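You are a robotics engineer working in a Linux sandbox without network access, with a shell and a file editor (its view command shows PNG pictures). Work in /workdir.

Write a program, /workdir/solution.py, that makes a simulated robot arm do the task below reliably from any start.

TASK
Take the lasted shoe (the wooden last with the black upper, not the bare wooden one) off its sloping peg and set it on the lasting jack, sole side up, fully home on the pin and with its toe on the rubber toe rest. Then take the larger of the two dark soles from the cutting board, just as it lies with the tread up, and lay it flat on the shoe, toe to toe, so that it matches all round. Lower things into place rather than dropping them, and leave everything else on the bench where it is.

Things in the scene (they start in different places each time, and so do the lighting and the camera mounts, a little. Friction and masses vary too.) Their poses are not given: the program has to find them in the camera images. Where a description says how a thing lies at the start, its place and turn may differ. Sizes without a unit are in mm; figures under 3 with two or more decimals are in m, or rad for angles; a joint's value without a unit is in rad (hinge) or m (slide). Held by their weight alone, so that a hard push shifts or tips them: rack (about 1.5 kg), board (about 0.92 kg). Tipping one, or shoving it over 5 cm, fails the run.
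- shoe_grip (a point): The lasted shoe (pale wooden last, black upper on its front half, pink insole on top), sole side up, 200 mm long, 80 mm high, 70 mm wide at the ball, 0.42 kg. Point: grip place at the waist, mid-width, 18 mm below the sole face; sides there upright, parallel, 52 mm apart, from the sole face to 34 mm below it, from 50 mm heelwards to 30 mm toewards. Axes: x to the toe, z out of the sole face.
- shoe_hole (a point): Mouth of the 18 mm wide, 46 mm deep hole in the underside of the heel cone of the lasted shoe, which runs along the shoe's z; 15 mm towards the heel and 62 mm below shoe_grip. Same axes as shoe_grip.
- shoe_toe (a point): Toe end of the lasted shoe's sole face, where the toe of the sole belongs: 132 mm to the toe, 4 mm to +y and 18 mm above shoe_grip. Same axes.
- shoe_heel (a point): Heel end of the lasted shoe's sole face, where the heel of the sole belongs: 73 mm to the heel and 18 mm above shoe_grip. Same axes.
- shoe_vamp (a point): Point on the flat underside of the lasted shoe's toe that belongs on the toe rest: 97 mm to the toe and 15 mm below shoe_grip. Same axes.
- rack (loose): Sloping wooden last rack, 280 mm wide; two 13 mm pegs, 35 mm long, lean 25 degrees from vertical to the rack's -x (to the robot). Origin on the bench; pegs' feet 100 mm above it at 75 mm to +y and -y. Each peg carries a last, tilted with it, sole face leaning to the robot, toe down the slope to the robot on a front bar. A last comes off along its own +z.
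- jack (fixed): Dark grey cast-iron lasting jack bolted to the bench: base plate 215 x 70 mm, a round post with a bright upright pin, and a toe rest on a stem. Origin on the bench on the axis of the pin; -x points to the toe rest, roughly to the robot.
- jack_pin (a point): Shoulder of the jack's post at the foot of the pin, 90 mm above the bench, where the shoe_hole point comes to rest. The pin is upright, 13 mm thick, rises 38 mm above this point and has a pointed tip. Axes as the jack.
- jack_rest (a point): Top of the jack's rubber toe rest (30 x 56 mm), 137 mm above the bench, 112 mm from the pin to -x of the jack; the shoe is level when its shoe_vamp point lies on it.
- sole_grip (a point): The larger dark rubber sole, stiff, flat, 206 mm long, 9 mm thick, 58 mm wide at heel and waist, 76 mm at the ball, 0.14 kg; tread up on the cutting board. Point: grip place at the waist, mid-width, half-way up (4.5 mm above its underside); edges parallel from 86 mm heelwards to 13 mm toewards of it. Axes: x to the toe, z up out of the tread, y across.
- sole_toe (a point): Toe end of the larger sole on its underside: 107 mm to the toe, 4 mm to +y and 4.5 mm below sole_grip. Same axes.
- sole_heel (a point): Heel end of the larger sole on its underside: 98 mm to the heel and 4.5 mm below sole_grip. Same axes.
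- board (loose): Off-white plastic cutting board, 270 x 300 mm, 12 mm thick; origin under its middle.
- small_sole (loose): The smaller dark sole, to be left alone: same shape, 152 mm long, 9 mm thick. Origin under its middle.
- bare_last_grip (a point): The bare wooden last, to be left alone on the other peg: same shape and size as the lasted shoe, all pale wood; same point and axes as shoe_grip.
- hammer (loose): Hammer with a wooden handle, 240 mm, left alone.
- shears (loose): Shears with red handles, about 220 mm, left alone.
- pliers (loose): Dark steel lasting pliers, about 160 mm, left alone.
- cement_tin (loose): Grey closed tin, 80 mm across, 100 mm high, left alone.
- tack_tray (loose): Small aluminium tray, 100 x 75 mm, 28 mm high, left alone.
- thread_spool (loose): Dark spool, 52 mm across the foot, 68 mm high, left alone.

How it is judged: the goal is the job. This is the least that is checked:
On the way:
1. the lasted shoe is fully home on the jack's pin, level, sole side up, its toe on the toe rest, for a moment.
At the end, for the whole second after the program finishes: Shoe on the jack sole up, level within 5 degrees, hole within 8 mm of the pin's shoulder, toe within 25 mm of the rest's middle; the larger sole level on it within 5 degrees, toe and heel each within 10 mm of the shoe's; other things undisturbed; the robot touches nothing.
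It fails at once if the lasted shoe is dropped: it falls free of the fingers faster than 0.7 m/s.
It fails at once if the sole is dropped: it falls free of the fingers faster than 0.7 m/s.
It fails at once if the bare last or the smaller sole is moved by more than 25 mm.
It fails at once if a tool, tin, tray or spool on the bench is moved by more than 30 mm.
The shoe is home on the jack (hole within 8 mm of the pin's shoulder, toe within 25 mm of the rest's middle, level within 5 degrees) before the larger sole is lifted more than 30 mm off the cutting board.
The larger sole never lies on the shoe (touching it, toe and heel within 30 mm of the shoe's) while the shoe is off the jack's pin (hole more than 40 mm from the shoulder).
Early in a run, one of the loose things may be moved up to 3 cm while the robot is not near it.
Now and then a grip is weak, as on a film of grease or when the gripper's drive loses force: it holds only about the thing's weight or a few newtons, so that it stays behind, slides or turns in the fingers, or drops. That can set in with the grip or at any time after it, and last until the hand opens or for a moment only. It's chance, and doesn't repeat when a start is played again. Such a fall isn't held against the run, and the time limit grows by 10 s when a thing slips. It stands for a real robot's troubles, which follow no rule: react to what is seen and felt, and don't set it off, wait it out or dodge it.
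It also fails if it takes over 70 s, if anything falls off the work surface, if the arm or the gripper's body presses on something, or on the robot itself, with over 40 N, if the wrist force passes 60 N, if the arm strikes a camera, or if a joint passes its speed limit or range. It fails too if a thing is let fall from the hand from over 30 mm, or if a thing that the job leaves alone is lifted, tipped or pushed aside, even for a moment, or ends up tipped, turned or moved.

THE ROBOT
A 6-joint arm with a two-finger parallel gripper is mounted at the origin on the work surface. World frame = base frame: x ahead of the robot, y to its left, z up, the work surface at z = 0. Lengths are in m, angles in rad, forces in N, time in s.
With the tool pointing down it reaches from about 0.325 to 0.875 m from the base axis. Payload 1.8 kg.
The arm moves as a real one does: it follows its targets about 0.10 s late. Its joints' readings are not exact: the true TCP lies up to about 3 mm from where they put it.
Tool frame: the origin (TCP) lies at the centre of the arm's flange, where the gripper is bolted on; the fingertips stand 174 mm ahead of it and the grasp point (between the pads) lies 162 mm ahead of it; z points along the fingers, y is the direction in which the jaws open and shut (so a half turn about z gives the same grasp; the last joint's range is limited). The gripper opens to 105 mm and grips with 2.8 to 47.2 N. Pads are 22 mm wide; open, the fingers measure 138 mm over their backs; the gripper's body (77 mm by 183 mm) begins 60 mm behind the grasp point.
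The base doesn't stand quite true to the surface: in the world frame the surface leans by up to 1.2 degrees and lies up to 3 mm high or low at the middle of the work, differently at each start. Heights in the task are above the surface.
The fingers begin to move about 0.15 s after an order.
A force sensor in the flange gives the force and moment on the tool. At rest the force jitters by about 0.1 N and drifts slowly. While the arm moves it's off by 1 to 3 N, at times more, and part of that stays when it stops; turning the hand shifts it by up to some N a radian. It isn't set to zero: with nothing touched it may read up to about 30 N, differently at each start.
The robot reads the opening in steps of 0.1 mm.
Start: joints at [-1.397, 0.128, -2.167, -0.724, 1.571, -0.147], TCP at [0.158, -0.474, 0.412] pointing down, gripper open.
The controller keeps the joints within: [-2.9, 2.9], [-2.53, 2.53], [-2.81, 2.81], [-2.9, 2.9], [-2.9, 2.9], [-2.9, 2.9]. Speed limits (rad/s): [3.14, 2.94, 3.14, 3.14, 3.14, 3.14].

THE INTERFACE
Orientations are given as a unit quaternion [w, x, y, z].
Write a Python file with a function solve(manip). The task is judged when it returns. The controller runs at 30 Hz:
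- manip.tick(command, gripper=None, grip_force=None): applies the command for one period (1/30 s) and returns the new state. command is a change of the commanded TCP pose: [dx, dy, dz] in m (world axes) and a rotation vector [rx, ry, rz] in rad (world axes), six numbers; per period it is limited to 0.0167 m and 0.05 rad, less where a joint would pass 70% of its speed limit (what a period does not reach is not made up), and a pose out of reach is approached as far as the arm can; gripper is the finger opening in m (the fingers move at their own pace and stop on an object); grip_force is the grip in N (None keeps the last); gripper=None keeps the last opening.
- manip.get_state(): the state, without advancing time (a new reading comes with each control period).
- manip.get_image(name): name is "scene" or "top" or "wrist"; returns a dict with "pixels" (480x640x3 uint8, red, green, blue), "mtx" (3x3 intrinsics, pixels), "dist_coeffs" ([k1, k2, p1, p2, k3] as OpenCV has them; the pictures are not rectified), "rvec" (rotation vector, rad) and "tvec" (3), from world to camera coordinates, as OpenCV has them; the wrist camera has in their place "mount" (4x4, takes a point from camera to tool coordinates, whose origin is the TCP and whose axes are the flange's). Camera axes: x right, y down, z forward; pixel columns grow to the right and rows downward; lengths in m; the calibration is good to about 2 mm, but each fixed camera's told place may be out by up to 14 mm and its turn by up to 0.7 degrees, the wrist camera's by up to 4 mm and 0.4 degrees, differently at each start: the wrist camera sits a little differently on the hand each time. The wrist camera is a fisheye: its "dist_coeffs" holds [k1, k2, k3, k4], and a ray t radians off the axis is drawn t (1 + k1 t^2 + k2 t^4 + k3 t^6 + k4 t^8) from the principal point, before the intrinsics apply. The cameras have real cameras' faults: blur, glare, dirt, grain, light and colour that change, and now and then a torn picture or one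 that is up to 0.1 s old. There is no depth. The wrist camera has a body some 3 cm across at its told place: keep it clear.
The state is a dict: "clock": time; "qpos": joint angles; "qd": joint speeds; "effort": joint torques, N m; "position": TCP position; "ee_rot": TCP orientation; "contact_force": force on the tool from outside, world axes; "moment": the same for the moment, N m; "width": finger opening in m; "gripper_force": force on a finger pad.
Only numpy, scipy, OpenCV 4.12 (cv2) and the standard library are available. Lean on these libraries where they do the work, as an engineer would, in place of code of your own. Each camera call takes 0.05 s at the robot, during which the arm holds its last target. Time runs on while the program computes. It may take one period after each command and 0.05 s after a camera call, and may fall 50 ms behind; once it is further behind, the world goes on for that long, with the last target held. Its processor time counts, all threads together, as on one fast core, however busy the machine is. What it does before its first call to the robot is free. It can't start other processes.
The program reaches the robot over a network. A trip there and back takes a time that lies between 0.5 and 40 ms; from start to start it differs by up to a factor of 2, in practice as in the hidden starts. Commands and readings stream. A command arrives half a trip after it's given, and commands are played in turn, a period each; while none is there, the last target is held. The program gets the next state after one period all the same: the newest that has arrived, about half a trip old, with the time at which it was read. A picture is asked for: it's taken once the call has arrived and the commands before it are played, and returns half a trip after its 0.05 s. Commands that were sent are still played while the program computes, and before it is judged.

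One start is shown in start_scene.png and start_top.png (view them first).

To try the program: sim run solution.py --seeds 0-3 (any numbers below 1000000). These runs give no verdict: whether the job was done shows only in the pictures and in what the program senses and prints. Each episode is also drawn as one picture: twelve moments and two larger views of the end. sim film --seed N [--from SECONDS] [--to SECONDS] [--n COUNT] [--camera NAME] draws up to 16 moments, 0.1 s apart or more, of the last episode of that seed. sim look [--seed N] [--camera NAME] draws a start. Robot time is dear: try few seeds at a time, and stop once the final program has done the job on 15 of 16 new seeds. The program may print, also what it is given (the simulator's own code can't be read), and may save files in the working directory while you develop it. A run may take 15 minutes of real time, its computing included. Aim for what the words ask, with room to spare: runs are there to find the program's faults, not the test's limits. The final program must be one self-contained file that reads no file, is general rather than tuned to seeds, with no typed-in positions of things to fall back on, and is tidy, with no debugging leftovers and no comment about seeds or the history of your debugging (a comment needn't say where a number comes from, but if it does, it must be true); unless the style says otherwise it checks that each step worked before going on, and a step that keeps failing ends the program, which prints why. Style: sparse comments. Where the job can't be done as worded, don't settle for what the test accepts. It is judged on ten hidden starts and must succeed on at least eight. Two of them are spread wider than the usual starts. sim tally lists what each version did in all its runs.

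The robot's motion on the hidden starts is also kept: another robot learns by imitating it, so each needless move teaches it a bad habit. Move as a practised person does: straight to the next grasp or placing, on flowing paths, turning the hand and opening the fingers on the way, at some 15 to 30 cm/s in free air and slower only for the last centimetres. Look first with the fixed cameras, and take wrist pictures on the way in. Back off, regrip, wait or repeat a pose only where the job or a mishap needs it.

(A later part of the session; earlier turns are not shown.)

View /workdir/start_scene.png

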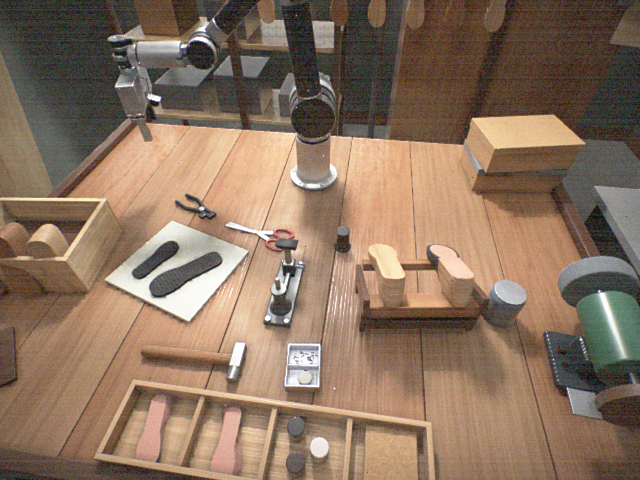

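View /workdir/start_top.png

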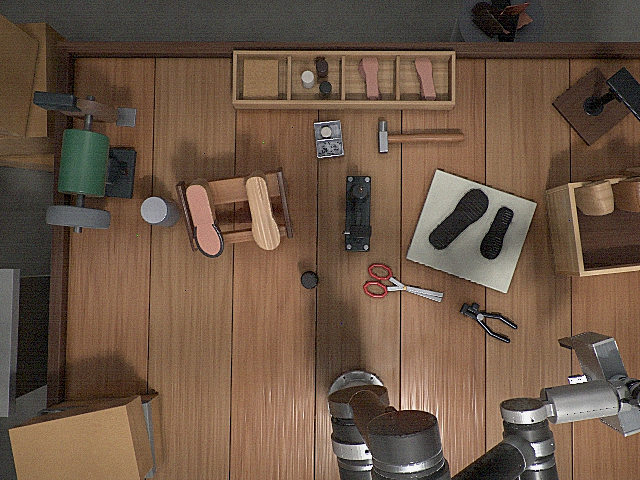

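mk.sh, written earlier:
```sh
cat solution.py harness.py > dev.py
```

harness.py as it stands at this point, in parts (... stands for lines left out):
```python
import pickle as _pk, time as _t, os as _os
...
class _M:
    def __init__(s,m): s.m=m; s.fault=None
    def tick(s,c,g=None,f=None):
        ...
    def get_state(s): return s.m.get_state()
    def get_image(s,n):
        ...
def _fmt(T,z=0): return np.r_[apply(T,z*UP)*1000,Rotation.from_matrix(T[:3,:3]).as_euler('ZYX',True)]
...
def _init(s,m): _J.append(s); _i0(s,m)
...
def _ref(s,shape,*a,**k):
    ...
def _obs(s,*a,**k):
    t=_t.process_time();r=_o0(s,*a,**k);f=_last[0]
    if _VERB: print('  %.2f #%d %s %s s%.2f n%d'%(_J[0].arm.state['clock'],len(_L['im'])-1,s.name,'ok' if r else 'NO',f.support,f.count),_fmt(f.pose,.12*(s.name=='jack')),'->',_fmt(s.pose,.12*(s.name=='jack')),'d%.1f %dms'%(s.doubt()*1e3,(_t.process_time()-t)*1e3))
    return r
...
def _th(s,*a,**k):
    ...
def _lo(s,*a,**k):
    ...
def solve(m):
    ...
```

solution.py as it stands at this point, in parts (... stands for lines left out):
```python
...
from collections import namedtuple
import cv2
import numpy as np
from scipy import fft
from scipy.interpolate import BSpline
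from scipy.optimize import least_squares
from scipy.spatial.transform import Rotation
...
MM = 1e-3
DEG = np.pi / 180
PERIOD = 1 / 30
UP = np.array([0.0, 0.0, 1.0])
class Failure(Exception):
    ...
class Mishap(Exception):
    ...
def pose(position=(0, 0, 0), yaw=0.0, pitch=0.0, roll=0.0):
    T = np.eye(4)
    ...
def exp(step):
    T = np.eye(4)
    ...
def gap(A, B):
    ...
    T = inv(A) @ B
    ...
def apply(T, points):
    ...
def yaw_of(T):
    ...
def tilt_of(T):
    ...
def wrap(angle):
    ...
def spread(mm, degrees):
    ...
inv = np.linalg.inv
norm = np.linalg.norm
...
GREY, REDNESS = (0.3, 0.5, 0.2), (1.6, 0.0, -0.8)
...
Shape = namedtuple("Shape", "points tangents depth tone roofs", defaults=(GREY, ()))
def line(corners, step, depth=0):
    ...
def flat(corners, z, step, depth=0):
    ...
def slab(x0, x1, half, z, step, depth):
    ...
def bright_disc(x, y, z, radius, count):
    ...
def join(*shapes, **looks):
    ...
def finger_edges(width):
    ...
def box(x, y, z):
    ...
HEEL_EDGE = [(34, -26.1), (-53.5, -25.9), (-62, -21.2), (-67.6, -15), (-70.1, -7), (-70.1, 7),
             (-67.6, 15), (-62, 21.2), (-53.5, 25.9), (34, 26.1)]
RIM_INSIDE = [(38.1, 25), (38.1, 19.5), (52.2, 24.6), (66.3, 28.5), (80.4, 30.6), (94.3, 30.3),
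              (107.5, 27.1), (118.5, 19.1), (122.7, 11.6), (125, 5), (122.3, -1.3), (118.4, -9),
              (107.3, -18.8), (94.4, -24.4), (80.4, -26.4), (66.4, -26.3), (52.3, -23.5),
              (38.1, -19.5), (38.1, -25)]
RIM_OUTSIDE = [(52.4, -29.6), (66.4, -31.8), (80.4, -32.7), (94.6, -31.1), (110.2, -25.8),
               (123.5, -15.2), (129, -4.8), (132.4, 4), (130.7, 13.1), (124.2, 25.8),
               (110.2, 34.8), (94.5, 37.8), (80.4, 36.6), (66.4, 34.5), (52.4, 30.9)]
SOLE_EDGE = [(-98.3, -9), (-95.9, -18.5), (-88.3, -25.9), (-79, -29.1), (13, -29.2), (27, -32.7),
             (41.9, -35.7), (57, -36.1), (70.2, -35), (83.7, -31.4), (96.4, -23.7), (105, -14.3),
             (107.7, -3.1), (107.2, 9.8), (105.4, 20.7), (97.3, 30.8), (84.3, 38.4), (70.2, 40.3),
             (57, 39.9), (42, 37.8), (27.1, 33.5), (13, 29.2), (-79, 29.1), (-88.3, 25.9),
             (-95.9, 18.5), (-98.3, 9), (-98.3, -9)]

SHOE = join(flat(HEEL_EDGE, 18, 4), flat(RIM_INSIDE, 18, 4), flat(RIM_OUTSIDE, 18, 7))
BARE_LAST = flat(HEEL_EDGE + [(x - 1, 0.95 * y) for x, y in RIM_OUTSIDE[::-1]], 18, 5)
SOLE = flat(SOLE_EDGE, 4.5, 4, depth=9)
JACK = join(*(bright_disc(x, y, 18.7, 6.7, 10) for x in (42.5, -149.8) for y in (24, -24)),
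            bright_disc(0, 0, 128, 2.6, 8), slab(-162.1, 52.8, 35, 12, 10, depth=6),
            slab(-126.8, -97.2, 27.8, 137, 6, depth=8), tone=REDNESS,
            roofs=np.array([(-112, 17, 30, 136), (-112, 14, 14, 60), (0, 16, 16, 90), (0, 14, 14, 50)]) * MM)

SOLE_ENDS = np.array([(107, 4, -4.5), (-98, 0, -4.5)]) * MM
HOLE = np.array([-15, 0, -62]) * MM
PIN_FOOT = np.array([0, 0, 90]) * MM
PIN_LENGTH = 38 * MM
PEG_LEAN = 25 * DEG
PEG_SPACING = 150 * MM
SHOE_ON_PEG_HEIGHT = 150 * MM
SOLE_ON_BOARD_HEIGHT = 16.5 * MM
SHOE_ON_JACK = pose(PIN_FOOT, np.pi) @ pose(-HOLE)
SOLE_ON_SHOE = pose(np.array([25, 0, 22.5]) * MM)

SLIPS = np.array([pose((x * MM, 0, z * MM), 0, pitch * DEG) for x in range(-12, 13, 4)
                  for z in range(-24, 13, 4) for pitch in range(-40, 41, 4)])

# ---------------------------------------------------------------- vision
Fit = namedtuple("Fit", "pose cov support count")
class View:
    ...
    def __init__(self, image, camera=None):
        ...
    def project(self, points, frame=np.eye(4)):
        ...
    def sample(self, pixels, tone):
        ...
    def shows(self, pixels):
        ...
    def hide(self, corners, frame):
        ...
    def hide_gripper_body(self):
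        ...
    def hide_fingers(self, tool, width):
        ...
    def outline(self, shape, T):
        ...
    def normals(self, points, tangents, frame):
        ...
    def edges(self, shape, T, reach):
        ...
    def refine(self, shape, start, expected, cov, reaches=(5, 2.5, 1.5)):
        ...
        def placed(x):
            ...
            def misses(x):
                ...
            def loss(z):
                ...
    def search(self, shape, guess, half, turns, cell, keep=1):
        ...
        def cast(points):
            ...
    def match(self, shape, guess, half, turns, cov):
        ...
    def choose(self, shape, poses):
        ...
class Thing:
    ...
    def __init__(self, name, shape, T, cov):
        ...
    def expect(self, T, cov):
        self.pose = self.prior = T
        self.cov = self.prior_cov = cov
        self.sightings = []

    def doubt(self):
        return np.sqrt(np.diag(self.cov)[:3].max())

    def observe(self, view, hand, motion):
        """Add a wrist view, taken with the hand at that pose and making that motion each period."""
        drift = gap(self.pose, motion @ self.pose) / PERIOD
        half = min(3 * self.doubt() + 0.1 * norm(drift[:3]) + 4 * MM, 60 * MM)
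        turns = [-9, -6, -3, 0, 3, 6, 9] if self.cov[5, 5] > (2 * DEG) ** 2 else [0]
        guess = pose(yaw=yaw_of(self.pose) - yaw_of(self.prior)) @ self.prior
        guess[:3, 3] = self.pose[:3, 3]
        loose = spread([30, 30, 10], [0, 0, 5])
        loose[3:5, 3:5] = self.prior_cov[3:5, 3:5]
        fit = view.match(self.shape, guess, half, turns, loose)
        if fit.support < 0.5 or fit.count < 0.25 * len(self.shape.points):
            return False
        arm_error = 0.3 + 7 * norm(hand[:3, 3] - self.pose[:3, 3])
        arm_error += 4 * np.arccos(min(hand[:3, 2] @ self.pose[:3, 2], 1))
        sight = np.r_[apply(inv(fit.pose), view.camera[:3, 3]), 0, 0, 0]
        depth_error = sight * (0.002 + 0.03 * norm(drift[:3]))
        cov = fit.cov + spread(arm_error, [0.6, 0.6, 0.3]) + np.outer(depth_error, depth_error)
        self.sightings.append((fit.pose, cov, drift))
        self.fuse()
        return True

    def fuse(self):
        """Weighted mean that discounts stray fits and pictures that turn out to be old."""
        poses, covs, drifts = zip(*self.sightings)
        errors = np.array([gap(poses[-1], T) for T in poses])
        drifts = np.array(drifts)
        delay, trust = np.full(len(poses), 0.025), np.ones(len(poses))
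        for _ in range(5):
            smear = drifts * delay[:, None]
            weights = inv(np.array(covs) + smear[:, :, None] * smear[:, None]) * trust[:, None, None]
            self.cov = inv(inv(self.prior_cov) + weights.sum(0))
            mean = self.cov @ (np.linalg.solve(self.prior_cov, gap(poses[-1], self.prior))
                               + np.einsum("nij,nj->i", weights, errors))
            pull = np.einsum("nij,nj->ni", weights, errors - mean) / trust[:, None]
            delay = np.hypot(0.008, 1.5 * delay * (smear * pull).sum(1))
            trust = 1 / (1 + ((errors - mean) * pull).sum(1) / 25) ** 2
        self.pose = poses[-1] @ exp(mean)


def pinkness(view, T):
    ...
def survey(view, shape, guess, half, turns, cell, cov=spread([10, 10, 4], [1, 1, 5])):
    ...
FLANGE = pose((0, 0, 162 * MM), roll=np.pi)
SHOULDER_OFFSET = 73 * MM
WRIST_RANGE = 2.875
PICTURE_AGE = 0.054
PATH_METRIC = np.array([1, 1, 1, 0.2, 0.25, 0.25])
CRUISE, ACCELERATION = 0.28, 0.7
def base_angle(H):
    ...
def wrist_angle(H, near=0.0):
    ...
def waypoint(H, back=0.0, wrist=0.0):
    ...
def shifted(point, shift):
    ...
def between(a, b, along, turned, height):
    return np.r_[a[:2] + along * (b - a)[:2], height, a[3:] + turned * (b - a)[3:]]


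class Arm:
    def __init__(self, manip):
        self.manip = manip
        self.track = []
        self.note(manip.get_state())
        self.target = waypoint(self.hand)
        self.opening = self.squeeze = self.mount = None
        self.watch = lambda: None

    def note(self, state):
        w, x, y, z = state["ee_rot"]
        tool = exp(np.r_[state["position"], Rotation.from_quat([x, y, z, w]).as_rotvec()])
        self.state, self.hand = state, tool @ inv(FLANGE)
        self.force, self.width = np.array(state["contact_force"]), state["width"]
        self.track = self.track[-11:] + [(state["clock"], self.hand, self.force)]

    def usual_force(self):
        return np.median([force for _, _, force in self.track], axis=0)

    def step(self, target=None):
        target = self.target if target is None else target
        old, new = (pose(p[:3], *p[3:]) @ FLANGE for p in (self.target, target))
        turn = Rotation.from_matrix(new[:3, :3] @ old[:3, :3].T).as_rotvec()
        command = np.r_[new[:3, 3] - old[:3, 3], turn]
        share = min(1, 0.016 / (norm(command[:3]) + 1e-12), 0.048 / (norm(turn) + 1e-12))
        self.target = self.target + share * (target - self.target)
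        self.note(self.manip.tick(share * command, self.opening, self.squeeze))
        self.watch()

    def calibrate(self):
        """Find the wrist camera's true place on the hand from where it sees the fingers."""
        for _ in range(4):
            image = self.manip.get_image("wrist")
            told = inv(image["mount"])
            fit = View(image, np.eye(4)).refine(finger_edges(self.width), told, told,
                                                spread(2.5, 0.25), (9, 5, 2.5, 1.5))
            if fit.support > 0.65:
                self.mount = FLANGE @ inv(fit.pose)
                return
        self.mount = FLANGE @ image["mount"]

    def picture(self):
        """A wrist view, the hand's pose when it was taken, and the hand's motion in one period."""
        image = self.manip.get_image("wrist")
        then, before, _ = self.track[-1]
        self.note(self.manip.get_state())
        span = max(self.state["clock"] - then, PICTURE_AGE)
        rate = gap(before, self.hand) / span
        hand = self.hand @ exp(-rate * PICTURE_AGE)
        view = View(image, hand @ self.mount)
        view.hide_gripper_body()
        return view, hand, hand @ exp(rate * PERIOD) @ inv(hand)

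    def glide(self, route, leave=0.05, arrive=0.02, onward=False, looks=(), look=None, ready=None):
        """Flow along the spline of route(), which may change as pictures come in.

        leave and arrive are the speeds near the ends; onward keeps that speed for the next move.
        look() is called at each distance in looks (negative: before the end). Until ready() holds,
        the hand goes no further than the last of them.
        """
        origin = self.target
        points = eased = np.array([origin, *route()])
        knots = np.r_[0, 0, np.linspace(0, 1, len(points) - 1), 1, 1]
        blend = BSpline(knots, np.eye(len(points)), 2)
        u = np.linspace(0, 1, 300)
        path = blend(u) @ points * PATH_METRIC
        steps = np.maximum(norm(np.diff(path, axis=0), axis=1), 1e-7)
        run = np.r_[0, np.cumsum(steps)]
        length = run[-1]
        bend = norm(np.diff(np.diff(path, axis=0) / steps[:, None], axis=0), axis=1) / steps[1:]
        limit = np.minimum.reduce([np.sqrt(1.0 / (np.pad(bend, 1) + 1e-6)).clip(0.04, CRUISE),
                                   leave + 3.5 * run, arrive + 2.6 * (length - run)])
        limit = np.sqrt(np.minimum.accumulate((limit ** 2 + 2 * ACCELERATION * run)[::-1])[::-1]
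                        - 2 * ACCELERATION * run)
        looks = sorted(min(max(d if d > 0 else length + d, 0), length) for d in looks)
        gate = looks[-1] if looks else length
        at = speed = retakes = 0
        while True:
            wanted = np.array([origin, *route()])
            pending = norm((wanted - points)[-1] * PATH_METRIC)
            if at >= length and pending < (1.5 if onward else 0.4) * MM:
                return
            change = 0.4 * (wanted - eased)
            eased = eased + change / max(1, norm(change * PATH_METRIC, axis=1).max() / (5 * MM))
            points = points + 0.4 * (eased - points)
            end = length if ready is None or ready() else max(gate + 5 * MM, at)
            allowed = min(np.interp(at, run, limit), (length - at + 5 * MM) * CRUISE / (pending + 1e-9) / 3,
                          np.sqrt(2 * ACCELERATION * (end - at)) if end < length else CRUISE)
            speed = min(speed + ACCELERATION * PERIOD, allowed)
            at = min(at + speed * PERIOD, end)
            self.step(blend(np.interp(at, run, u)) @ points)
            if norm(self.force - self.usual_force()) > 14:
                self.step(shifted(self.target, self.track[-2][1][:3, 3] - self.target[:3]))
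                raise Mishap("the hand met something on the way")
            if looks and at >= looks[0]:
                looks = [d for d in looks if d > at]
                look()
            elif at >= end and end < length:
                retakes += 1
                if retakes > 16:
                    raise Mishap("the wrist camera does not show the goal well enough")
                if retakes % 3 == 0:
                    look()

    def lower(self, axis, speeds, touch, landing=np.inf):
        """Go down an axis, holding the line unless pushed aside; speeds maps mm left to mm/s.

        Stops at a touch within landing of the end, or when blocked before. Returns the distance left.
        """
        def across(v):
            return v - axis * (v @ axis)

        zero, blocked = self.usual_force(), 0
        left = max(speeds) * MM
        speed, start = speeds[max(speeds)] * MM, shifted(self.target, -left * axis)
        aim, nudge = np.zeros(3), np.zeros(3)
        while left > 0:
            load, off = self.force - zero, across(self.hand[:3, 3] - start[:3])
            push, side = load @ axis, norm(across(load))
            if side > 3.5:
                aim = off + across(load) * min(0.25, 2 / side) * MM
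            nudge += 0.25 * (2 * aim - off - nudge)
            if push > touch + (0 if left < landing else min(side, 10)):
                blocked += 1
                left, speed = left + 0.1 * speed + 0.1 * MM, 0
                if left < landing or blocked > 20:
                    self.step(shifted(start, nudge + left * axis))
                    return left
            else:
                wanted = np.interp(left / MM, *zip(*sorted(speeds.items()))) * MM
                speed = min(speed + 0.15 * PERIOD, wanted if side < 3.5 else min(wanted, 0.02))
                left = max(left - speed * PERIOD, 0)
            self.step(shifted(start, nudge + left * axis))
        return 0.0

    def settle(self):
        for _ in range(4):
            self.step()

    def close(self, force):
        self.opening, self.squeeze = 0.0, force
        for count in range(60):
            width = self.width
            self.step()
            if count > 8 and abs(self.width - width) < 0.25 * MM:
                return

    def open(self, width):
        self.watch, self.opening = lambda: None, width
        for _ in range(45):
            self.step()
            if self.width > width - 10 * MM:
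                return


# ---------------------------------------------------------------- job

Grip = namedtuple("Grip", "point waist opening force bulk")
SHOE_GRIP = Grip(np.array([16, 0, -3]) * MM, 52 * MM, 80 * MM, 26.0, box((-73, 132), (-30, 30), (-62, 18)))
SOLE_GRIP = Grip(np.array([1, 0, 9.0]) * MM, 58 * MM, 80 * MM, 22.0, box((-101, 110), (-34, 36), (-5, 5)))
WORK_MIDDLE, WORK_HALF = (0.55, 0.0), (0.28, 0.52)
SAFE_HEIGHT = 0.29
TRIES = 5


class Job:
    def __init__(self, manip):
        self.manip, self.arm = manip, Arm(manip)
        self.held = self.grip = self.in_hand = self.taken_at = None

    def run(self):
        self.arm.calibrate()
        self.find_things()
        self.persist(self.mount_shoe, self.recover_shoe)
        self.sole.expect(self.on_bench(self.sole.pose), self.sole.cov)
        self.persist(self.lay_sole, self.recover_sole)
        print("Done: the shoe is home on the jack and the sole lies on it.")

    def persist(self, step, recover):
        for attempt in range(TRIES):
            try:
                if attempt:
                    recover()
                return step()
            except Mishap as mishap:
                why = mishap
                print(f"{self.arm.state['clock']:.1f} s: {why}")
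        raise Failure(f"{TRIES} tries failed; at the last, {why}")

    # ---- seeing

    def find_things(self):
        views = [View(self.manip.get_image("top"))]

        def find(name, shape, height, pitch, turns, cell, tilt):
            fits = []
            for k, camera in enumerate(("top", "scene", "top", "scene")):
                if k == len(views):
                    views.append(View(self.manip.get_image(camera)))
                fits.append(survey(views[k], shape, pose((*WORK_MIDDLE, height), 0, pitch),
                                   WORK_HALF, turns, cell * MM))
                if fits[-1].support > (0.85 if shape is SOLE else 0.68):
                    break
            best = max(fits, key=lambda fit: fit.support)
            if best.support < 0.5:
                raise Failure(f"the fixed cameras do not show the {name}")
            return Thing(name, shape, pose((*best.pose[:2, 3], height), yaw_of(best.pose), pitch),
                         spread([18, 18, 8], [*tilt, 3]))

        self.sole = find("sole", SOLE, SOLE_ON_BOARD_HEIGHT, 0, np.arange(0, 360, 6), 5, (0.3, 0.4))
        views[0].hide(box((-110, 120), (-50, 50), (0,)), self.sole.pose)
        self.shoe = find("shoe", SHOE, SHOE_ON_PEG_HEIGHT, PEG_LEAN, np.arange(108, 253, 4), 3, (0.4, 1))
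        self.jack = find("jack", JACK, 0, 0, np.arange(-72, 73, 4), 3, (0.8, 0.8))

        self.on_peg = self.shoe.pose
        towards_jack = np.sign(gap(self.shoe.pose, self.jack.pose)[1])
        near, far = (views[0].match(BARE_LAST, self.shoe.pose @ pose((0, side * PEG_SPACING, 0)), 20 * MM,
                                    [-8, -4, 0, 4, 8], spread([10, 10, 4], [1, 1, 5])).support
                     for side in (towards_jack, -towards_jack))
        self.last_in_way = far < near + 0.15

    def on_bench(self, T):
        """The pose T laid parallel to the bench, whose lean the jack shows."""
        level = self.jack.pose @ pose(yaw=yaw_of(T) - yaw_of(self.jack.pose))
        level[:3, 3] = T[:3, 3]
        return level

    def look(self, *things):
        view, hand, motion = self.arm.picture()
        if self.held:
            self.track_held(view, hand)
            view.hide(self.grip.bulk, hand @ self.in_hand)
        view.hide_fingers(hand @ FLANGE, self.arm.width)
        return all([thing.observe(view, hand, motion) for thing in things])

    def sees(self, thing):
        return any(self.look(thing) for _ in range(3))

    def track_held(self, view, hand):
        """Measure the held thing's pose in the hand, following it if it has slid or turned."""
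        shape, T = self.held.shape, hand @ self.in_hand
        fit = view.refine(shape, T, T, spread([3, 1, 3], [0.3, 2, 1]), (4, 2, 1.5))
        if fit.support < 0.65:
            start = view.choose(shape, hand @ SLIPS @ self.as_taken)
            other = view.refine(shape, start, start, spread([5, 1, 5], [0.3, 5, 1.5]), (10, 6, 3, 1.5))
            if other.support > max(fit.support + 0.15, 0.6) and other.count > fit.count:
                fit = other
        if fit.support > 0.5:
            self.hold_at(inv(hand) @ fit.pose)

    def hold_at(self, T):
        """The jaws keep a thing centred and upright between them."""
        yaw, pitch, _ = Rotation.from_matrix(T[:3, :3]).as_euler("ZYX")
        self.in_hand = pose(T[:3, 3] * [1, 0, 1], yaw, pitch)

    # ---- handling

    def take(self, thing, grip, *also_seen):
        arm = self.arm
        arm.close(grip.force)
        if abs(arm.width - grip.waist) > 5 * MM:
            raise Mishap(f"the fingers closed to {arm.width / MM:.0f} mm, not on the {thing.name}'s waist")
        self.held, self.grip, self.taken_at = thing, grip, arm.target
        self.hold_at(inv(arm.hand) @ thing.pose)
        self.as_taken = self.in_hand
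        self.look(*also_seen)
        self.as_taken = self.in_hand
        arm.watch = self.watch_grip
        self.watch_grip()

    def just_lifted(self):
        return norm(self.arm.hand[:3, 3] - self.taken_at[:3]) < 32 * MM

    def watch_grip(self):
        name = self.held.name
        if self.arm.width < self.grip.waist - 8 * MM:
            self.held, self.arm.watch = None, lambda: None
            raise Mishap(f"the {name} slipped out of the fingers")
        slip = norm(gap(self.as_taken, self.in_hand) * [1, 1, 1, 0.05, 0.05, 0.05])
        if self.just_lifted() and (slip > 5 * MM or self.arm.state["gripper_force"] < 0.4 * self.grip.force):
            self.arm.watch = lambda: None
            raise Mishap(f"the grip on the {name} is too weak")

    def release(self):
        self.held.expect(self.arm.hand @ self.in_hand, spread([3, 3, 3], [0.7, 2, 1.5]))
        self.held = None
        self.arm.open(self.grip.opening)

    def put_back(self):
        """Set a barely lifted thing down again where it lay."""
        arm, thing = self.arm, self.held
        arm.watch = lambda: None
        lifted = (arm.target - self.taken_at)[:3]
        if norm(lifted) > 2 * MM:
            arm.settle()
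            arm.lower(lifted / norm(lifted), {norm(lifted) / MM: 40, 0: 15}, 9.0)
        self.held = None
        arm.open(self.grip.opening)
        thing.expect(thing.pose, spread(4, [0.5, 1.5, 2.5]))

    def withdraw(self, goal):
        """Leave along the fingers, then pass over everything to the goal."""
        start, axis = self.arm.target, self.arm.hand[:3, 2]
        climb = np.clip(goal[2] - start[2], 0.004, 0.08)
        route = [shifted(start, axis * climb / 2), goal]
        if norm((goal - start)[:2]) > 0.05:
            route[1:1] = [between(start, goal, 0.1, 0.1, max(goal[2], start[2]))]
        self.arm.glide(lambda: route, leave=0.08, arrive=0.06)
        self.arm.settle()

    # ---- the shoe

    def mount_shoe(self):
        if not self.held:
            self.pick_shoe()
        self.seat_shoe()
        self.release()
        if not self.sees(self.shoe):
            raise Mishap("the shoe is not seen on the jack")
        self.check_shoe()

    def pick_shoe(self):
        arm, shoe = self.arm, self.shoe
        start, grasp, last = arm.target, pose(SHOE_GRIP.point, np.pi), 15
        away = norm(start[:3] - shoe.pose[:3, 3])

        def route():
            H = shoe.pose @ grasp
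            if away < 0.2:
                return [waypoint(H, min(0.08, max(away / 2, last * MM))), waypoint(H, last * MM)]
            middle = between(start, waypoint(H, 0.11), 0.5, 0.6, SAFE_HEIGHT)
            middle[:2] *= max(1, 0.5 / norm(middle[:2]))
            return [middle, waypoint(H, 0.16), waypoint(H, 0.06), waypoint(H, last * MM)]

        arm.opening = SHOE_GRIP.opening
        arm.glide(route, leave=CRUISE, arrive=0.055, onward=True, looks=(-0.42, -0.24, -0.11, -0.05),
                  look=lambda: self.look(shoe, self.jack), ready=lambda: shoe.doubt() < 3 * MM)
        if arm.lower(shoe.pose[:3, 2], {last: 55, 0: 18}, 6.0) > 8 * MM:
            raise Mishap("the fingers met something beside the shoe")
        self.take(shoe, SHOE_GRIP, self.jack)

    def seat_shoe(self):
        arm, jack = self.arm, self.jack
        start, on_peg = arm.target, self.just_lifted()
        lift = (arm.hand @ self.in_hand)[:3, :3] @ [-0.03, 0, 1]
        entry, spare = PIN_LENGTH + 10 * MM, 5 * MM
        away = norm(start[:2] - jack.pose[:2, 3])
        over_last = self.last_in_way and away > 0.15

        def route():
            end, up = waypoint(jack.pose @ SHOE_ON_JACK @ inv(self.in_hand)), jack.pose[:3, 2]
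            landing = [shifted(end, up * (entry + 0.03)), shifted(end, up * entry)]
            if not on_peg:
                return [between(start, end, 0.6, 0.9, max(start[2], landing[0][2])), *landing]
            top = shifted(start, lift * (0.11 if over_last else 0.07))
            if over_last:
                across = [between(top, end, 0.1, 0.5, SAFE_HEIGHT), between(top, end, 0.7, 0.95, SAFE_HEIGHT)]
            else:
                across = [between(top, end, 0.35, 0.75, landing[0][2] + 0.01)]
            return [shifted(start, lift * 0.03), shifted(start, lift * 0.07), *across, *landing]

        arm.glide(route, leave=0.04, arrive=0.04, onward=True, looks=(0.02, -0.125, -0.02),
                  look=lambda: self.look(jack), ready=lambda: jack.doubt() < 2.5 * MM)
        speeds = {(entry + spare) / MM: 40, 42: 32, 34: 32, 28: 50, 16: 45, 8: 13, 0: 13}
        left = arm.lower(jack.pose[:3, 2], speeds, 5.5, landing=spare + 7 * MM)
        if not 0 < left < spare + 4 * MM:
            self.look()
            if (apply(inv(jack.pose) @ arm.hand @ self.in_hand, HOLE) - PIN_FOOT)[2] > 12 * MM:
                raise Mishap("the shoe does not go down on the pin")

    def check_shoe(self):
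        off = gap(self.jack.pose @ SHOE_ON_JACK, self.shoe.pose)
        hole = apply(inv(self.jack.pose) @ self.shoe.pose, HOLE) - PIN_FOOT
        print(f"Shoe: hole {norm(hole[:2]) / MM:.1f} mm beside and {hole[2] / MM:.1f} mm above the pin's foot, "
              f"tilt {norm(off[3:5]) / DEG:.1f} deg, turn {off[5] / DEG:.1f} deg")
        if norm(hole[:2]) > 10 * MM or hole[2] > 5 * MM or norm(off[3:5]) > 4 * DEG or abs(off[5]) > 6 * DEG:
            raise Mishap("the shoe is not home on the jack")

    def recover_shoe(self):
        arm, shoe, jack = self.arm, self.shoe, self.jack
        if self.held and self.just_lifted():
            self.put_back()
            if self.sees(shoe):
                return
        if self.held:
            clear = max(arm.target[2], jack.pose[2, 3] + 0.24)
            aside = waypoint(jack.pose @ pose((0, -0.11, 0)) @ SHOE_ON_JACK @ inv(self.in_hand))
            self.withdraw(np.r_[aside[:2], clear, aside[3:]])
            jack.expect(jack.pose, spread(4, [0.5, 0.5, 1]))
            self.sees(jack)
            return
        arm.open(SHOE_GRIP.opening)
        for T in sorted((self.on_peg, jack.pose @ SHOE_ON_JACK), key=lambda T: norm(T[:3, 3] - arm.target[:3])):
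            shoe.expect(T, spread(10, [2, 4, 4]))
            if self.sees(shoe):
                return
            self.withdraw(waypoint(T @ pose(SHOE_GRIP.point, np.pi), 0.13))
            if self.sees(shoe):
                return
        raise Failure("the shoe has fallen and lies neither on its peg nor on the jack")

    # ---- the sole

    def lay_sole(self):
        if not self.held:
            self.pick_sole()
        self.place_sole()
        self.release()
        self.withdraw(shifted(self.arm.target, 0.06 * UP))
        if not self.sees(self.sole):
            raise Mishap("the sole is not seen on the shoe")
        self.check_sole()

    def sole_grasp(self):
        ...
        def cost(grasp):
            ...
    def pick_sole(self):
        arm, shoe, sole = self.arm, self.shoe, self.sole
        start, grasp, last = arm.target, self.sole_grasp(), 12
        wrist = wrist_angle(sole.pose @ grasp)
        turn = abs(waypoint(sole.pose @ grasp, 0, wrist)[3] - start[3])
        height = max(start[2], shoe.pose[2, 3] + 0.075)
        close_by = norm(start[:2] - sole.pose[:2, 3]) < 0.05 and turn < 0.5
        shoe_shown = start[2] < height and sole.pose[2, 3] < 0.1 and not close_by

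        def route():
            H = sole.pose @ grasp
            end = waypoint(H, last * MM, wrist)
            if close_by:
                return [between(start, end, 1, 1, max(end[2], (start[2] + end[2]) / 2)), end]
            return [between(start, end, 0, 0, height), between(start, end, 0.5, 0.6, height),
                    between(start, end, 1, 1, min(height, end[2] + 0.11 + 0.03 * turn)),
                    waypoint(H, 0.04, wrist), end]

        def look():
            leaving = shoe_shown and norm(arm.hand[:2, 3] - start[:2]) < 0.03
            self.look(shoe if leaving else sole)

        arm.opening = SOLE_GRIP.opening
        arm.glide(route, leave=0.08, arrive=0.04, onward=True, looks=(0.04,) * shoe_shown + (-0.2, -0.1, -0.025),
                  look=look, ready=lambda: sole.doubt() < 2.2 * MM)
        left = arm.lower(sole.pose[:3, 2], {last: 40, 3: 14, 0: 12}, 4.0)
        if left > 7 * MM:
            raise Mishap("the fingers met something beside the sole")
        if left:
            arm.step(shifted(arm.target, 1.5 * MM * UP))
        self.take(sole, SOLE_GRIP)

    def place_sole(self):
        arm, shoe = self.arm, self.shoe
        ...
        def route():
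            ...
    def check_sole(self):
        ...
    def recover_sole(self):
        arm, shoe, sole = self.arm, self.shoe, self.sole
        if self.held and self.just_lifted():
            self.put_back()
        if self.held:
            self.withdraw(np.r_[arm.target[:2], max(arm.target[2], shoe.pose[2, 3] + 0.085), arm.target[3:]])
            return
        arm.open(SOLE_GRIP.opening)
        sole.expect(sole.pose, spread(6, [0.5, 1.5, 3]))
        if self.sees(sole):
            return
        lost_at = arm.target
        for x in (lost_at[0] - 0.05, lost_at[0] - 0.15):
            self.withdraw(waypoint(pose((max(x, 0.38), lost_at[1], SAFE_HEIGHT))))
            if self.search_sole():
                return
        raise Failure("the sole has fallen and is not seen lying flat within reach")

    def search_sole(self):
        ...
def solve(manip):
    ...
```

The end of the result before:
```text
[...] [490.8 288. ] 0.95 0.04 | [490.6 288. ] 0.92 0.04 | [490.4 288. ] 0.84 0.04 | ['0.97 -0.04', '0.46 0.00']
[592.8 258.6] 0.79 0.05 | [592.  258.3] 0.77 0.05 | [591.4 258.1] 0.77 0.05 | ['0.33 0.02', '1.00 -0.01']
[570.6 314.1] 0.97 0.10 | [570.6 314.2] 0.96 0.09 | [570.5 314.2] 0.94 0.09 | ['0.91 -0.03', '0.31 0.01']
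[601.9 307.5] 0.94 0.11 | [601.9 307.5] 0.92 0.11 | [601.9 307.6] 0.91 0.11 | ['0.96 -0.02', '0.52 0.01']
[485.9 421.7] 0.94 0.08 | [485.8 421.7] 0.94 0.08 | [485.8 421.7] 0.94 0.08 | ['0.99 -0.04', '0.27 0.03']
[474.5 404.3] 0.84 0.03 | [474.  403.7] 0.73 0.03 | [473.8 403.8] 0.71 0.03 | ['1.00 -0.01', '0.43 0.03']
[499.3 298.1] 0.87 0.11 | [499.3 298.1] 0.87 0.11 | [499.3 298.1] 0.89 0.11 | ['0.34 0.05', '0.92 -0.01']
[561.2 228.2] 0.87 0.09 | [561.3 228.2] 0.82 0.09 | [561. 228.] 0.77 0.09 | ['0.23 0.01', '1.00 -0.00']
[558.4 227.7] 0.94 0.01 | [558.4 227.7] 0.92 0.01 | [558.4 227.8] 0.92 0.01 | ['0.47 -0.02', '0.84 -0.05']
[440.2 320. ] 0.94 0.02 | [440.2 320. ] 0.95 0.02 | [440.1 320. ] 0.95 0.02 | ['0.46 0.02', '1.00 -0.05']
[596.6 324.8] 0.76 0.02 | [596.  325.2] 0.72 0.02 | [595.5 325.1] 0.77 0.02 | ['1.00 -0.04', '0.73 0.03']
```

```bash
cd /workdir; python3 - <<'E'
s=open('solution.py').read()
def rep(a,b,n=1):
    global s
    assert a in s,a
    s=s.replace(a,b)
def block(a,b,new):
    global s
    i=s.index(a);j=s.index(b,i);s=s[:i]+new+s[j:]
# jack frame at the pin's foot
block("JACK = join(","SOLE_ENDS",'''# The jack's frame is put at the foot of its pin.
PIN_FOOT_HEIGHT = 90 * MM
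JACK = join(*(bright_disc(x, y, -71.3, 6.7, 10) for x in (42.5, -149.8) for y in (24, -24)),
            bright_disc(0, 0, 38, 2.6, 8), slab(-162.1, 52.8, 35, -78, 10, depth=6),
            slab(-126.8, -97.2, 27.8, 47, 6, depth=8), tone=REDNESS,
            roofs=np.array([(-112, 17, 30, 46), (-112, 14, 14, -30), (0, 16, 16, 0), (0, 14, 14, -40)]) * MM)

''')
rep("PIN_FOOT = np.array([0, 0, 90]) * MM\n","");rep("pose(PIN_FOOT, np.pi)","pose(yaw=np.pi)")
rep('find("jack", JACK, 0, 0,','find("jack", JACK, PIN_FOOT_HEIGHT, 0,')
rep("v[::3]","v[::4]")
block("    def observe(","        arm_error = 0.3",'''    def observe(self, view, hand, motion):
        """Add a wrist view, taken with the hand at that pose and making that motion each period."""
        points = apply(self.pose, self.shape.points)
        if (view.camera[2, 3] < points[:, 2].max() + 0.05
                or view.shows(view.project(points)[None]).mean() < 0.2):
            return False
        drift = gap(self.pose, motion @ self.pose) / PERIOD
        guess = pose(yaw=yaw_of(self.pose) - yaw_of(self.prior)) @ self.prior
        guess[:3, 3] = self.pose[:3, 3]
        loose = spread([30, 30, 10], [0, 0, 5])
        loose[3:5, 3:5] = self.prior_cov[3:5, 3:5]
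        known = self.doubt() < 5 * MM
        fits = [view.refine(self.shape, guess, guess, loose)] if known else []
        if not fits or fits[0].support < 0.75:
            half = min(3 * self.doubt() + 0.1 * norm(drift[:3]) + 4 * MM, 60 * MM)
            turns = [-9, -6, -3, 0, 3, 6, 9] if self.cov[5, 5] > (2 * DEG) ** 2 else [0]
            fits.append(view.match(self.shape, guess, half, turns, loose))
        fit = max(fits, key=lambda fit: fit.count)
        if fit.support < (0.5 if known else 0.6) or fit.count < 0.22 * len(points):
            return False
''')
rep("1.5 * delay * (smear * pull).sum(1))","1.5 * delay * np.maximum((smear * pull).sum(1), 0))")
rep("""            if norm(self.force - self.usual_force()) > 14:
                self.step(shifted(self.target, self.track[-2][1][:3, 3] - self.target[:3]))""","""            if norm(self.force - self.usual_force()) > bump:
                self.step(shifted(self.target, self.track[-2][1][:3, 3] - self.target[:3]))""")
rep("looks=(), look=None, ready=None):","looks=(), look=None, ready=None, bump=14):")
rep("""        while left > 0:
            load, off = self.force - zero, across(self.hand[:3, 3] - start[:3])
""","""        while left > -3 * MM:
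            load, off = self.force - zero, self.hand[:3, 3] - start[:3]
            if left <= 0 and off @ axis < 0.4 * MM + 0.1 * speed:
                break
            off = across(off)
""")
rep("""                    return left
""","""                    return max(left, 0.1 * MM)
""")
rep("""                left = max(left - speed * PERIOD, 0)
            self.step(shifted(start, nudge + left * axis))
        return 0.0""","""                left -= speed * PERIOD
            self.step(shifted(start, nudge + left * axis))
        self.step(shifted(start, nudge))
        return 0.0""")
rep("""    def close(self, force):
        self.opening, self.squeeze = 0.0, force""","""    def close(self, width, force):
        self.opening, self.squeeze = width, force""")
rep("arm.close(grip.force)","arm.close(grip.waist - 16 * MM, grip.force)")
rep("if count > 8 and","if count > 7 and")
rep("        if fit.support < 0.65:\n            start = view.choose","        if fit.support < 0.55:\n            start = view.choose")
rep("        self.on_peg = self.shoe.pose\n","        self.on_peg = self.shoe.pose\n")
rep("""            self.held, self.arm.watch = None, lambda: None
            raise Mishap(f"the {name} slipped out of the fingers")""","""            self.held, self.arm.watch, self.arm.opening = None, lambda: None, self.grip.opening
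            raise Mishap(f"the {name} slipped out of the fingers")""")
block("    def watch_grip(","    def release(",'''    def watch_for_loss(self):
        if self.arm.width < self.grip.waist - 5 * MM:
            name = self.held.name
            self.held, self.arm.watch, self.arm.opening = None, lambda: None, self.grip.opening
            raise Mishap(f"the {name} slipped out of the fingers")

    def watch_grip(self):
        self.watch_for_loss()
        slip = norm(gap(self.as_taken, self.in_hand) * [1, 1, 1, 0.05, 0.05, 0.05])
        weak = slip > 5 * MM or self.arm.state["gripper_force"] < 0.5 * self.grip.force
        if weak and self.just_lifted():
            self.arm.watch = self.watch_for_loss
            raise Mishap(f"the grip on the {self.held.name} is too weak")

''')
block("    def put_back(","    # ---- the shoe",'''    def put_back(self):
        """Set a barely lifted thing down again where it lay."""
        arm = self.arm
        lifted = (arm.target - self.taken_at)[:3]
        if norm(lifted) > 2 * MM:
            arm.lower(lifted / norm(lifted), {norm(lifted) / MM: 50, 0: 15}, 9.0)
        self.held = None
        arm.open(self.grip.opening)

    def withdraw(self, goal):
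        """Leave along the fingers, then pass over everything to the goal."""
        start, axis = self.arm.target, self.arm.hand[:3, 2]
        climb = np.clip(goal[2] - start[2], 0.004, 0.08)
        route = [shifted(start, axis * climb / 2), goal]
        if norm((goal - start)[:2]) > 0.05:
            route[1:1] = [between(start, goal, 0.1, 0.1, max(goal[2], start[2]))]
        self.arm.glide(lambda: route, leave=0.08, arrive=0.06, bump=30)
        self.arm.settle()

    def back_off(self):
        self.withdraw(shifted(self.arm.target, 0.06 * self.arm.hand[:3, 2]))

''')
block("    def mount_shoe(","    def pick_shoe(",'''    def mount_shoe(self):
        if not self.held:
            self.pick_shoe()
        self.seat_shoe()
        self.release()
        if not (self.look(self.shoe) and self.shoe_is_home()):
            self.back_off()
            self.shoe.expect(self.shoe.pose, spread(6, [0.7, 3, 3]))
            if not (self.sees(self.shoe) and self.shoe_is_home()):
                raise Mishap("the shoe is not home on the jack")

''')
rep("""        arm.opening = SHOE_GRIP.opening
        arm.glide(route, leave=CRUISE, arrive=0.055, onward=True, looks=(-0.42, -0.24, -0.11, -0.05),
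                  look=lambda: self.look(shoe, self.jack), ready=lambda: shoe.doubt() < 3 * MM)""","""        arm.opening = SHOE_GRIP.opening
        arm.glide(route, leave=CRUISE, arrive=0.055, onward=True, looks=(-0.42, -0.24, -0.11, -0.04),
                  look=lambda: self.look(shoe, *self.jack_in_view()), ready=lambda: shoe.doubt() < 3 * MM)""")
rep("self.take(shoe, SHOE_GRIP, self.jack)","self.take(shoe, SHOE_GRIP, *self.jack_in_view())")
rep("""    def seat_shoe(self):""","""    def jack_in_view(self):
        here = self.arm.hand[:3, 3]
        screened = self.last_in_way and norm(here[:2] - self.on_peg[:2, 3]) < 0.1
        return [] if screened or norm(here[:2] - self.jack.pose[:2, 3]) < 0.04 else [self.jack]

    def seat_shoe(self):""")
rep("entry, spare = PIN_LENGTH + 10 * MM, 5 * MM","entry, spare = PIN_LENGTH + 10 * MM, 7 * MM")
block("        arm.glide(route, leave=0.04, arrive=0.04","    def recover_shoe(",'''        arm.glide(route, leave=0.04, arrive=0.04, onward=True,
                  looks=(0.02, *(-0.2,) * over_last, -0.125, -0.02),
                  look=lambda: self.look(*self.jack_in_view()), ready=lambda: jack.doubt() < 4 * MM)
        speeds = {(entry + spare) / MM: 40, 46: 32, 36: 32, 30: 55, 19: 50, 11: 16, 0: 16}
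        left = arm.lower(jack.pose[:3, 2], speeds, 5.5, landing=spare + 7 * MM)
        if not 0 < left < spare + 4 * MM:
            self.look()
            if apply(inv(jack.pose) @ arm.hand @ self.in_hand, HOLE)[2] > 12 * MM:
                raise Mishap("the shoe does not go down on the pin")

    def shoe_is_home(self):
        off = gap(self.jack.pose @ SHOE_ON_JACK, self.shoe.pose)
        hole = apply(inv(self.jack.pose) @ self.shoe.pose, HOLE)
        print(f"Shoe: hole {norm(hole[:2]) / MM:.1f} mm beside and {hole[2] / MM:.1f} mm above the pin's foot, "
              f"tilt {norm(off[3:5]) / DEG:.1f} deg, turn {off[5] / DEG:.1f} deg")
        return norm(hole[:2]) < 10 * MM and abs(hole[2]) < 6 * MM and norm(off[3:5]) < 4 * DEG and abs(off[5]) < 6 * DEG

''')
block("    def recover_shoe(","    # ---- the sole",'''    def recover_shoe(self):
        arm, shoe, jack = self.arm, self.shoe, self.jack
        if self.held and self.just_lifted():
            self.put_back()
        if self.held:
            aside = waypoint(jack.pose @ pose((0, -0.16, 0)) @ SHOE_ON_JACK @ inv(self.in_hand))
            self.withdraw(np.r_[aside[:2], max(arm.target[2], aside[2] + 0.1), aside[3:]])
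            jack.expect(jack.pose, spread(8, [0.5, 0.5, 1]))
            self.sees(jack)
            return
        arm.open(SHOE_GRIP.opening)
        for T in sorted((self.on_peg, jack.pose @ SHOE_ON_JACK), key=lambda T: norm(T[:3, 3] - arm.target[:3])):
            if norm(T[:3, 3] - arm.target[:3]) < 0.05:
                self.back_off()
            shoe.expect(T, spread([15, 15, 10], [1, 4, 4]))
            if self.sees(shoe):
                return
            self.withdraw(waypoint(T @ pose(SHOE_GRIP.point, np.pi), 0.14))
            if self.sees(shoe):
                return
        raise Failure("the shoe has fallen and lies neither on its peg nor on the jack")

''')
rep("self.withdraw(shifted(self.arm.target, 0.06 * UP))","self.back_off()")
rep("(-0.2, -0.1, -0.025)","(-0.2, -0.1, -0.04, -0.008)")
rep("""        self.take(sole, SOLE_GRIP)
""","""        self.take(sole, SOLE_GRIP)
        if self.in_hand[2, 3] < -12.5 * MM:
            raise Mishap("the fingertips hold too little of the sole's edge")
""")
rep("""        sole.expect(sole.pose, spread(6, [0.5, 1.5, 3]))
        if self.sees(sole):""","""        if arm.target[2] < sole.pose[2, 3] + 0.05 and norm(arm.target[:2] - sole.pose[:2, 3]) < 0.06:
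            self.back_off()
        sole.expect(sole.pose, spread([10, 10, 4], [0.5, 1.5, 4]))
        if self.sees(sole):""")
open('solution.py','w').write(s)
h=open('harness.py').read()
h=h.replace(".12*(s.name",".03*(s.name").replace("t=_t.process_time();r=_o0(s,*a,**k);f=_last[0]","t=_t.process_time();_last[0]=None;r=_o0(s,*a,**k);f=_last[0]\n    if f is None: return r")
open('harness.py','w').write(h)
E
sh mk.sh; sim run dev.py --seeds 6,7,10,12
```

```text
seed 6: stopped at 6.23 s: the program stopped with an error, or used up its computing time (6.23 s, 0.39 s of it while the program computed)
  peaks (forces smoothed over 0.04 s; joint_speed as a share of its limit): {'wrist_N': 2.39, 'joint_speed': 0.24}
  printed:
    Traceback (most recent call last):
      File "/workdir/dev.py", line 1026, in solve
        try: _solve(_M(m))
             ~~~~~~^^^^^^^
      File "/workdir/dev.py", line 980, in solve
        Job(manip).run()
        ~~~~~~~~~~~~~~^^
      File "/workdir/dev.py", line 620, in run
        self.persist(self.mount_shoe, self.recover_shoe)
        ~~~~~~~~~~~~^^^^^^^^^^^^^^^^^^^^^^^^^^^^^^^^^^^^
      File "/workdir/dev.py", line 630, in persist
        return step()
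      File "/workdir/dev.py", line 766, in mount_shoe
        self.seat_shoe()
        ~~~~~~~~~~~~~~^^
      File "/workdir/dev.py", line 820, in seat_shoe
        looks=(0.02, *(-0.2,) * over_last, -0.125, -0.02),
                      ~~~~~~~~^~~~~~~~~~~
    TypeError: can't multiply sequence by non-int of type 'numpy.bool'
      3.22 #2 shoe ok s0.95 n72 [ 482.6  415.8  150.8 -165.    24.8   -2.7] -> [ 481.7  412.3  152.8 -164.6   24.7   -1.5] d6.8 12ms
      3.22 #2 jack ok s0.76 n91 [599.4 -73.7 121.3  12.6   0.8   0.1] -> [599.3 -74.3 120.7  12.6   0.5   0.1] d4.6 15ms
      3.94 #3 shoe ok s0.88 n66 [ 477.7  405.5  157.1 -163.6   25.     0.4] -> [ 478.9  407.7  154.8 -163.7   24.8   -0.8] d4.4 11ms
      3.94 #3 jack ok s0.72 n91 [596.7 -76.9 116.   12.3   0.9   0.1] -> [598.3 -75.3 119.1  12.5   0.7   0.1] d3.8 14ms
      4.46 #4 shoe ok s0.71 n100 [ 478.6  409.6  158.  -163.1   24.8    0.2] -> [ 478.7  409.2  156.3 -163.3   24.7   -0.5] d2.6 27ms
      4.88 #5 shoe ok s0.92 n99 [ 477.8  409.   154.9 -164.2   24.9   -0.4] -> [ 478.1  409.   155.7 -163.8   24.9   -0.6] d2.0 7ms
      5.78 lower left 0.0 Fmax [1.  0.5 1.1] took 0.5 at [465.2 404.8 147.5] from [459.3 403.4 159.8]
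      6.23 #6 held s0.90 n54 [ 15.1   0.    0.  179.7  -0.2   0. ] 7ms err [ 0.7 -0.8  0.5]
    log 227862 inway True q6 [-9.1 20.1]
seed 7: stopped at 5.86 s: the program stopped with an error, or used up its computing time (5.86 s, 0.28 s of it while the program computed)
  peaks (forces smoothed over 0.04 s; joint_speed as a share of its limit): {'wrist_N': 1.73, 'joint_speed': 0.28}
  printed:
    Traceback (most recent call last):
      File "/workdir/dev.py", line 1026, in solve
        try: _solve(_M(m))
             ~~~~~~^^^^^^^
      File "/workdir/dev.py", line 980, in solve
        Job(manip).run()
        ~~~~~~~~~~~~~~^^
      File "/workdir/dev.py", line 620, in run
        self.persist(self.mount_shoe, self.recover_shoe)
        ~~~~~~~~~~~~^^^^^^^^^^^^^^^^^^^^^^^^^^^^^^^^^^^^
      File "/workdir/dev.py", line 630, in persist
        return step()
      File "/workdir/dev.py", line 766, in mount_shoe
        self.seat_shoe()
        ~~~~~~~~~~~~~~^^
      File "/workdir/dev.py", line 820, in seat_shoe
        looks=(0.02, *(-0.2,) * over_last, -0.125, -0.02),
                      ~~~~~~~~^~~~~~~~~~~
    TypeError: can't multiply sequence by non-int of type 'numpy.bool'
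      2.78 #2 shoe NO s0.54 n49 [ 528.9  331.6  146.7 -166.2   24.8   -1.3] -> [ 499.3  298.1  150.  -166.2   25.     0. ] d18.0 9ms
      2.78 #2 jack ok s0.65 n74 [689.2 -11.5 122.4  11.5  -0.1  -0. ] -> [689.6 -11.5 121.5  11.5  -0.   -0. ] d4.9 11ms
      3.51 #3 shoe ok s0.71 n56 [ 500.   303.3  151.7 -166.4   25.1    1.1] -> [ 500.   303.6  151.5 -166.4   25.     0.2] d5.1 11ms
      3.51 #3 jack ok s0.73 n80 [686.3  -7.4 122.2  12.4  -0.1  -0. ] -> [688.3 -10.8 121.9  11.9  -0.1  -0. ] d4.0 19ms
      4.04 #4 shoe ok s0.83 n117 [ 498.6  302.5  154.7 -166.7   25.5   -0.2] -> [ 499.1  302.8  153.5 -166.6   25.2    0. ] d2.7 12ms
      4.04 #4 jack ok s0.75 n94 [684.9  -5.5 122.8  12.2  -0.1   0.3] -> [687.6  -8.8 122.   12.   -0.1   0.1] d3.4 15ms
      4.47 #5 shoe ok s0.92 n96 [ 497.7  301.6  155.4 -167.1   24.9   -0.2] -> [ 498.3  301.8  154.6 -166.9   25.2   -0.1] d2.0 7ms
      4.47 #5 jack ok s0.83 n105 [684.7  -8.  122.6  11.5  -0.1   0.2] -> [686.9  -9.2 122.2  11.9  -0.1   0.1] d3.0 7ms
      5.40 lower left 0.0 Fmax [0.7 0.8 0.6] took 0.5 at [485.8 298.1 146. ] from [479.2 297.3 158.6]
      5.86 #6 held s0.90 n54 [ 15.7   0.    2.3 180.   -0.1   0. ] 8ms err [ 1.2 -1.4  0.3]
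      5.86 #6 jack ok s0.71 n89 [685.3  -9.3 119.7  11.8  -0.5   0.1] -> [686.7  -9.2 121.7  11.9  -0.1   0.1] d2.5 15ms
    log 946365 inway False q6 [-9.7 12.6]
seed 10: stopped at 6.12 s: the program stopped with an error, or used up its computing time (6.12 s, 0.38 s of it while the program computed)
  peaks (forces smoothed over 0.04 s; joint_speed as a share of its limit): {'wrist_N': 1.53, 'joint_speed': 0.22}
  printed:
    Traceback (most recent call last):
      File "/workdir/dev.py", line 1026, in solve
        try: _solve(_M(m))
             ~~~~~~^^^^^^^
      File "/workdir/dev.py", line 980, in solve
        Job(manip).run()
        ~~~~~~~~~~~~~~^^
      File "/workdir/dev.py", line 620, in run
        self.persist(self.mount_shoe, self.recover_shoe)
        ~~~~~~~~~~~~^^^^^^^^^^^^^^^^^^^^^^^^^^^^^^^^^^^^
      File "/workdir/dev.py", line 630, in persist
        return step()
      File "/workdir/dev.py", line 766, in mount_shoe
        self.seat_shoe()
        ~~~~~~~~~~~~~~^^
      File "/workdir/dev.py", line 820, in seat_shoe
        looks=(0.02, *(-0.2,) * over_last, -0.125, -0.02),
                      ~~~~~~~~^~~~~~~~~~~
    TypeError: can't multiply sequence by non-int of type 'numpy.bool'
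      3.04 #2 shoe ok s1.00 n36 [599.8 326.5 149.7 166.6  24.8  -1. ] -> [599.  325.2 150.6 166.3  24.9  -0.1] d8.4 11ms
      3.04 #2 jack ok s0.63 n76 [638.5 -47.4 120.6   3.7   0.7  -0. ] -> [638.4 -47.4 120.4   3.7   0.4  -0. ] d4.6 11ms
      3.74 #3 shoe ok s0.89 n57 [598.5 330.6 145.9 165.4  25.   -0.4] -> [598.7 329.6 147.4 165.4  25.   -0.5] d3.6 11ms
      3.74 #3 jack ok s0.76 n93 [637.6 -44.4 116.    4.    0.7   0.1] -> [638.2 -46.1 118.6   3.8   0.5   0. ] d3.7 8ms
      4.30 #4 shoe ok s0.82 n115 [595.7 325.3 155.4 166.7  24.6   0.5] -> [596.8 326.3 151.9 166.5  24.6   0. ] d2.5 7ms
      4.72 #5 shoe ok s0.90 n94 [594.  326.3 151.8 165.6  24.7  -0.4] -> [595.1 326.2 151.6 166.   24.7  -0.2] d1.9 7ms
      5.66 lower left 0.0 Fmax [0.9 0.4 1.1] took 0.5 at [581.9 329.4 143. ] from [576.1 330.9 155.8]
      6.12 #6 held s0.93 n56 [ 14.8   0.    1.1 179.9  -0.5   0. ] 4ms err [ 0.4 -0.4  0.2]
    log 374570 inway True q6 [-8.4 43.2]
seed 12: stopped at 5.67 s: the program stopped with an error, or used up its computing time (5.67 s, 0.43 s of it while the program computed)
  peaks (forces smoothed over 0.04 s; joint_speed as a share of its limit): {'wrist_N': 1.48, 'joint_speed': 0.28}
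  printed:
    Traceback (most recent call last):
      File "/workdir/dev.py", line 1026, in solve
        try: _solve(_M(m))
             ~~~~~~^^^^^^^
      File "/workdir/dev.py", line 980, in solve
        Job(manip).run()
        ~~~~~~~~~~~~~~^^
      File "/workdir/dev.py", line 620, in run
        self.persist(self.mount_shoe, self.recover_shoe)
        ~~~~~~~~~~~~^^^^^^^^^^^^^^^^^^^^^^^^^^^^^^^^^^^^
      File "/workdir/dev.py", line 630, in persist
        return step()
      File "/workdir/dev.py", line 766, in mount_shoe
        self.seat_shoe()
        ~~~~~~~~~~~~~~^^
      File "/workdir/dev.py", line 820, in seat_shoe
        looks=(0.02, *(-0.2,) * over_last, -0.125, -0.02),
                      ~~~~~~~~^~~~~~~~~~~
    TypeError: can't multiply sequence by non-int of type 'numpy.bool'
      2.63 #2 shoe ok s0.84 n119 [ 586.9  172.9  151.7 -169.7   25.4   -0.2] -> [ 587.   173.6  151.3 -169.6   25.2   -0.1] d5.3 11ms
      2.63 #2 jack ok s0.63 n76 [608.1 -92.  124.6   8.2  -0.4  -0.6] -> [608.6 -91.6 123.1   8.2  -0.2  -0.3] d4.6 8ms
      3.33 #3 shoe ok s0.78 n70 [ 584.   175.3  147.7 -169.    25.     0.2] -> [ 584.6  174.3  149.4 -169.2   25.1    0.1] d3.7 10ms
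      3.33 #3 jack ok s0.65 n50 [605.7 -89.1 124.8   7.3  -0.1  -0.4] -> [607.3 -90.9 123.1   7.9  -0.3  -0.4] d3.7 15ms
      3.89 #4 shoe ok s0.87 n122 [ 581.3  173.2  150.4 -169.5   25.5   -0.1] -> [ 582.4  173.7  149.8 -169.4   25.2    0. ] d2.5 11ms
      3.89 #4 jack ok s0.60 n40 [602.9 -86.2 127.    7.2  -0.1  -0.1] -> [606.3 -90.  124.    8.1  -0.2  -0.4] d3.3 15ms
      4.28 #5 shoe ok s0.93 n95 [ 580.5  173.1  151.7 -169.5   25.1   -0. ] -> [ 581.3  173.2  150.6 -169.4   25.3   -0. ] d1.8 7ms
      4.28 #5 jack ok s0.86 n49 [602.2 -86.1 129.2   8.2  -0.1  -0.2] -> [605.3 -89.3 125.2   8.1  -0.2  -0.3] d2.9 7ms
      5.22 lower left 0.0 Fmax [0.7 0.6 0.5] took 0.5 at [568.4 170.5 142.2] from [562.1 169.6 154.6]
      5.67 #6 held s0.89 n54 [  15.7    0.     3.  -179.7   -0.     0. ] 7ms err [ 0.5 -0.4  0.4]
      5.67 #6 jack ok s0.93 n41 [603.1 -87.  126.1   7.5  -0.1  -0.1] -> [604.8 -88.8 125.6   8.   -0.2  -0.3] d2.4 12ms
    log 932394 inway False q6 [-10.7  -1. ]
seed 6 drawn, picture: /workdir/pics/film_22_6.png
seed 7 drawn, picture: /workdir/pics/film_22_7.png
seed 10 drawn, picture: /workdir/pics/film_22_10.png
seed 12 drawn, picture: /workdir/pics/film_22_12.png
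4 run
```

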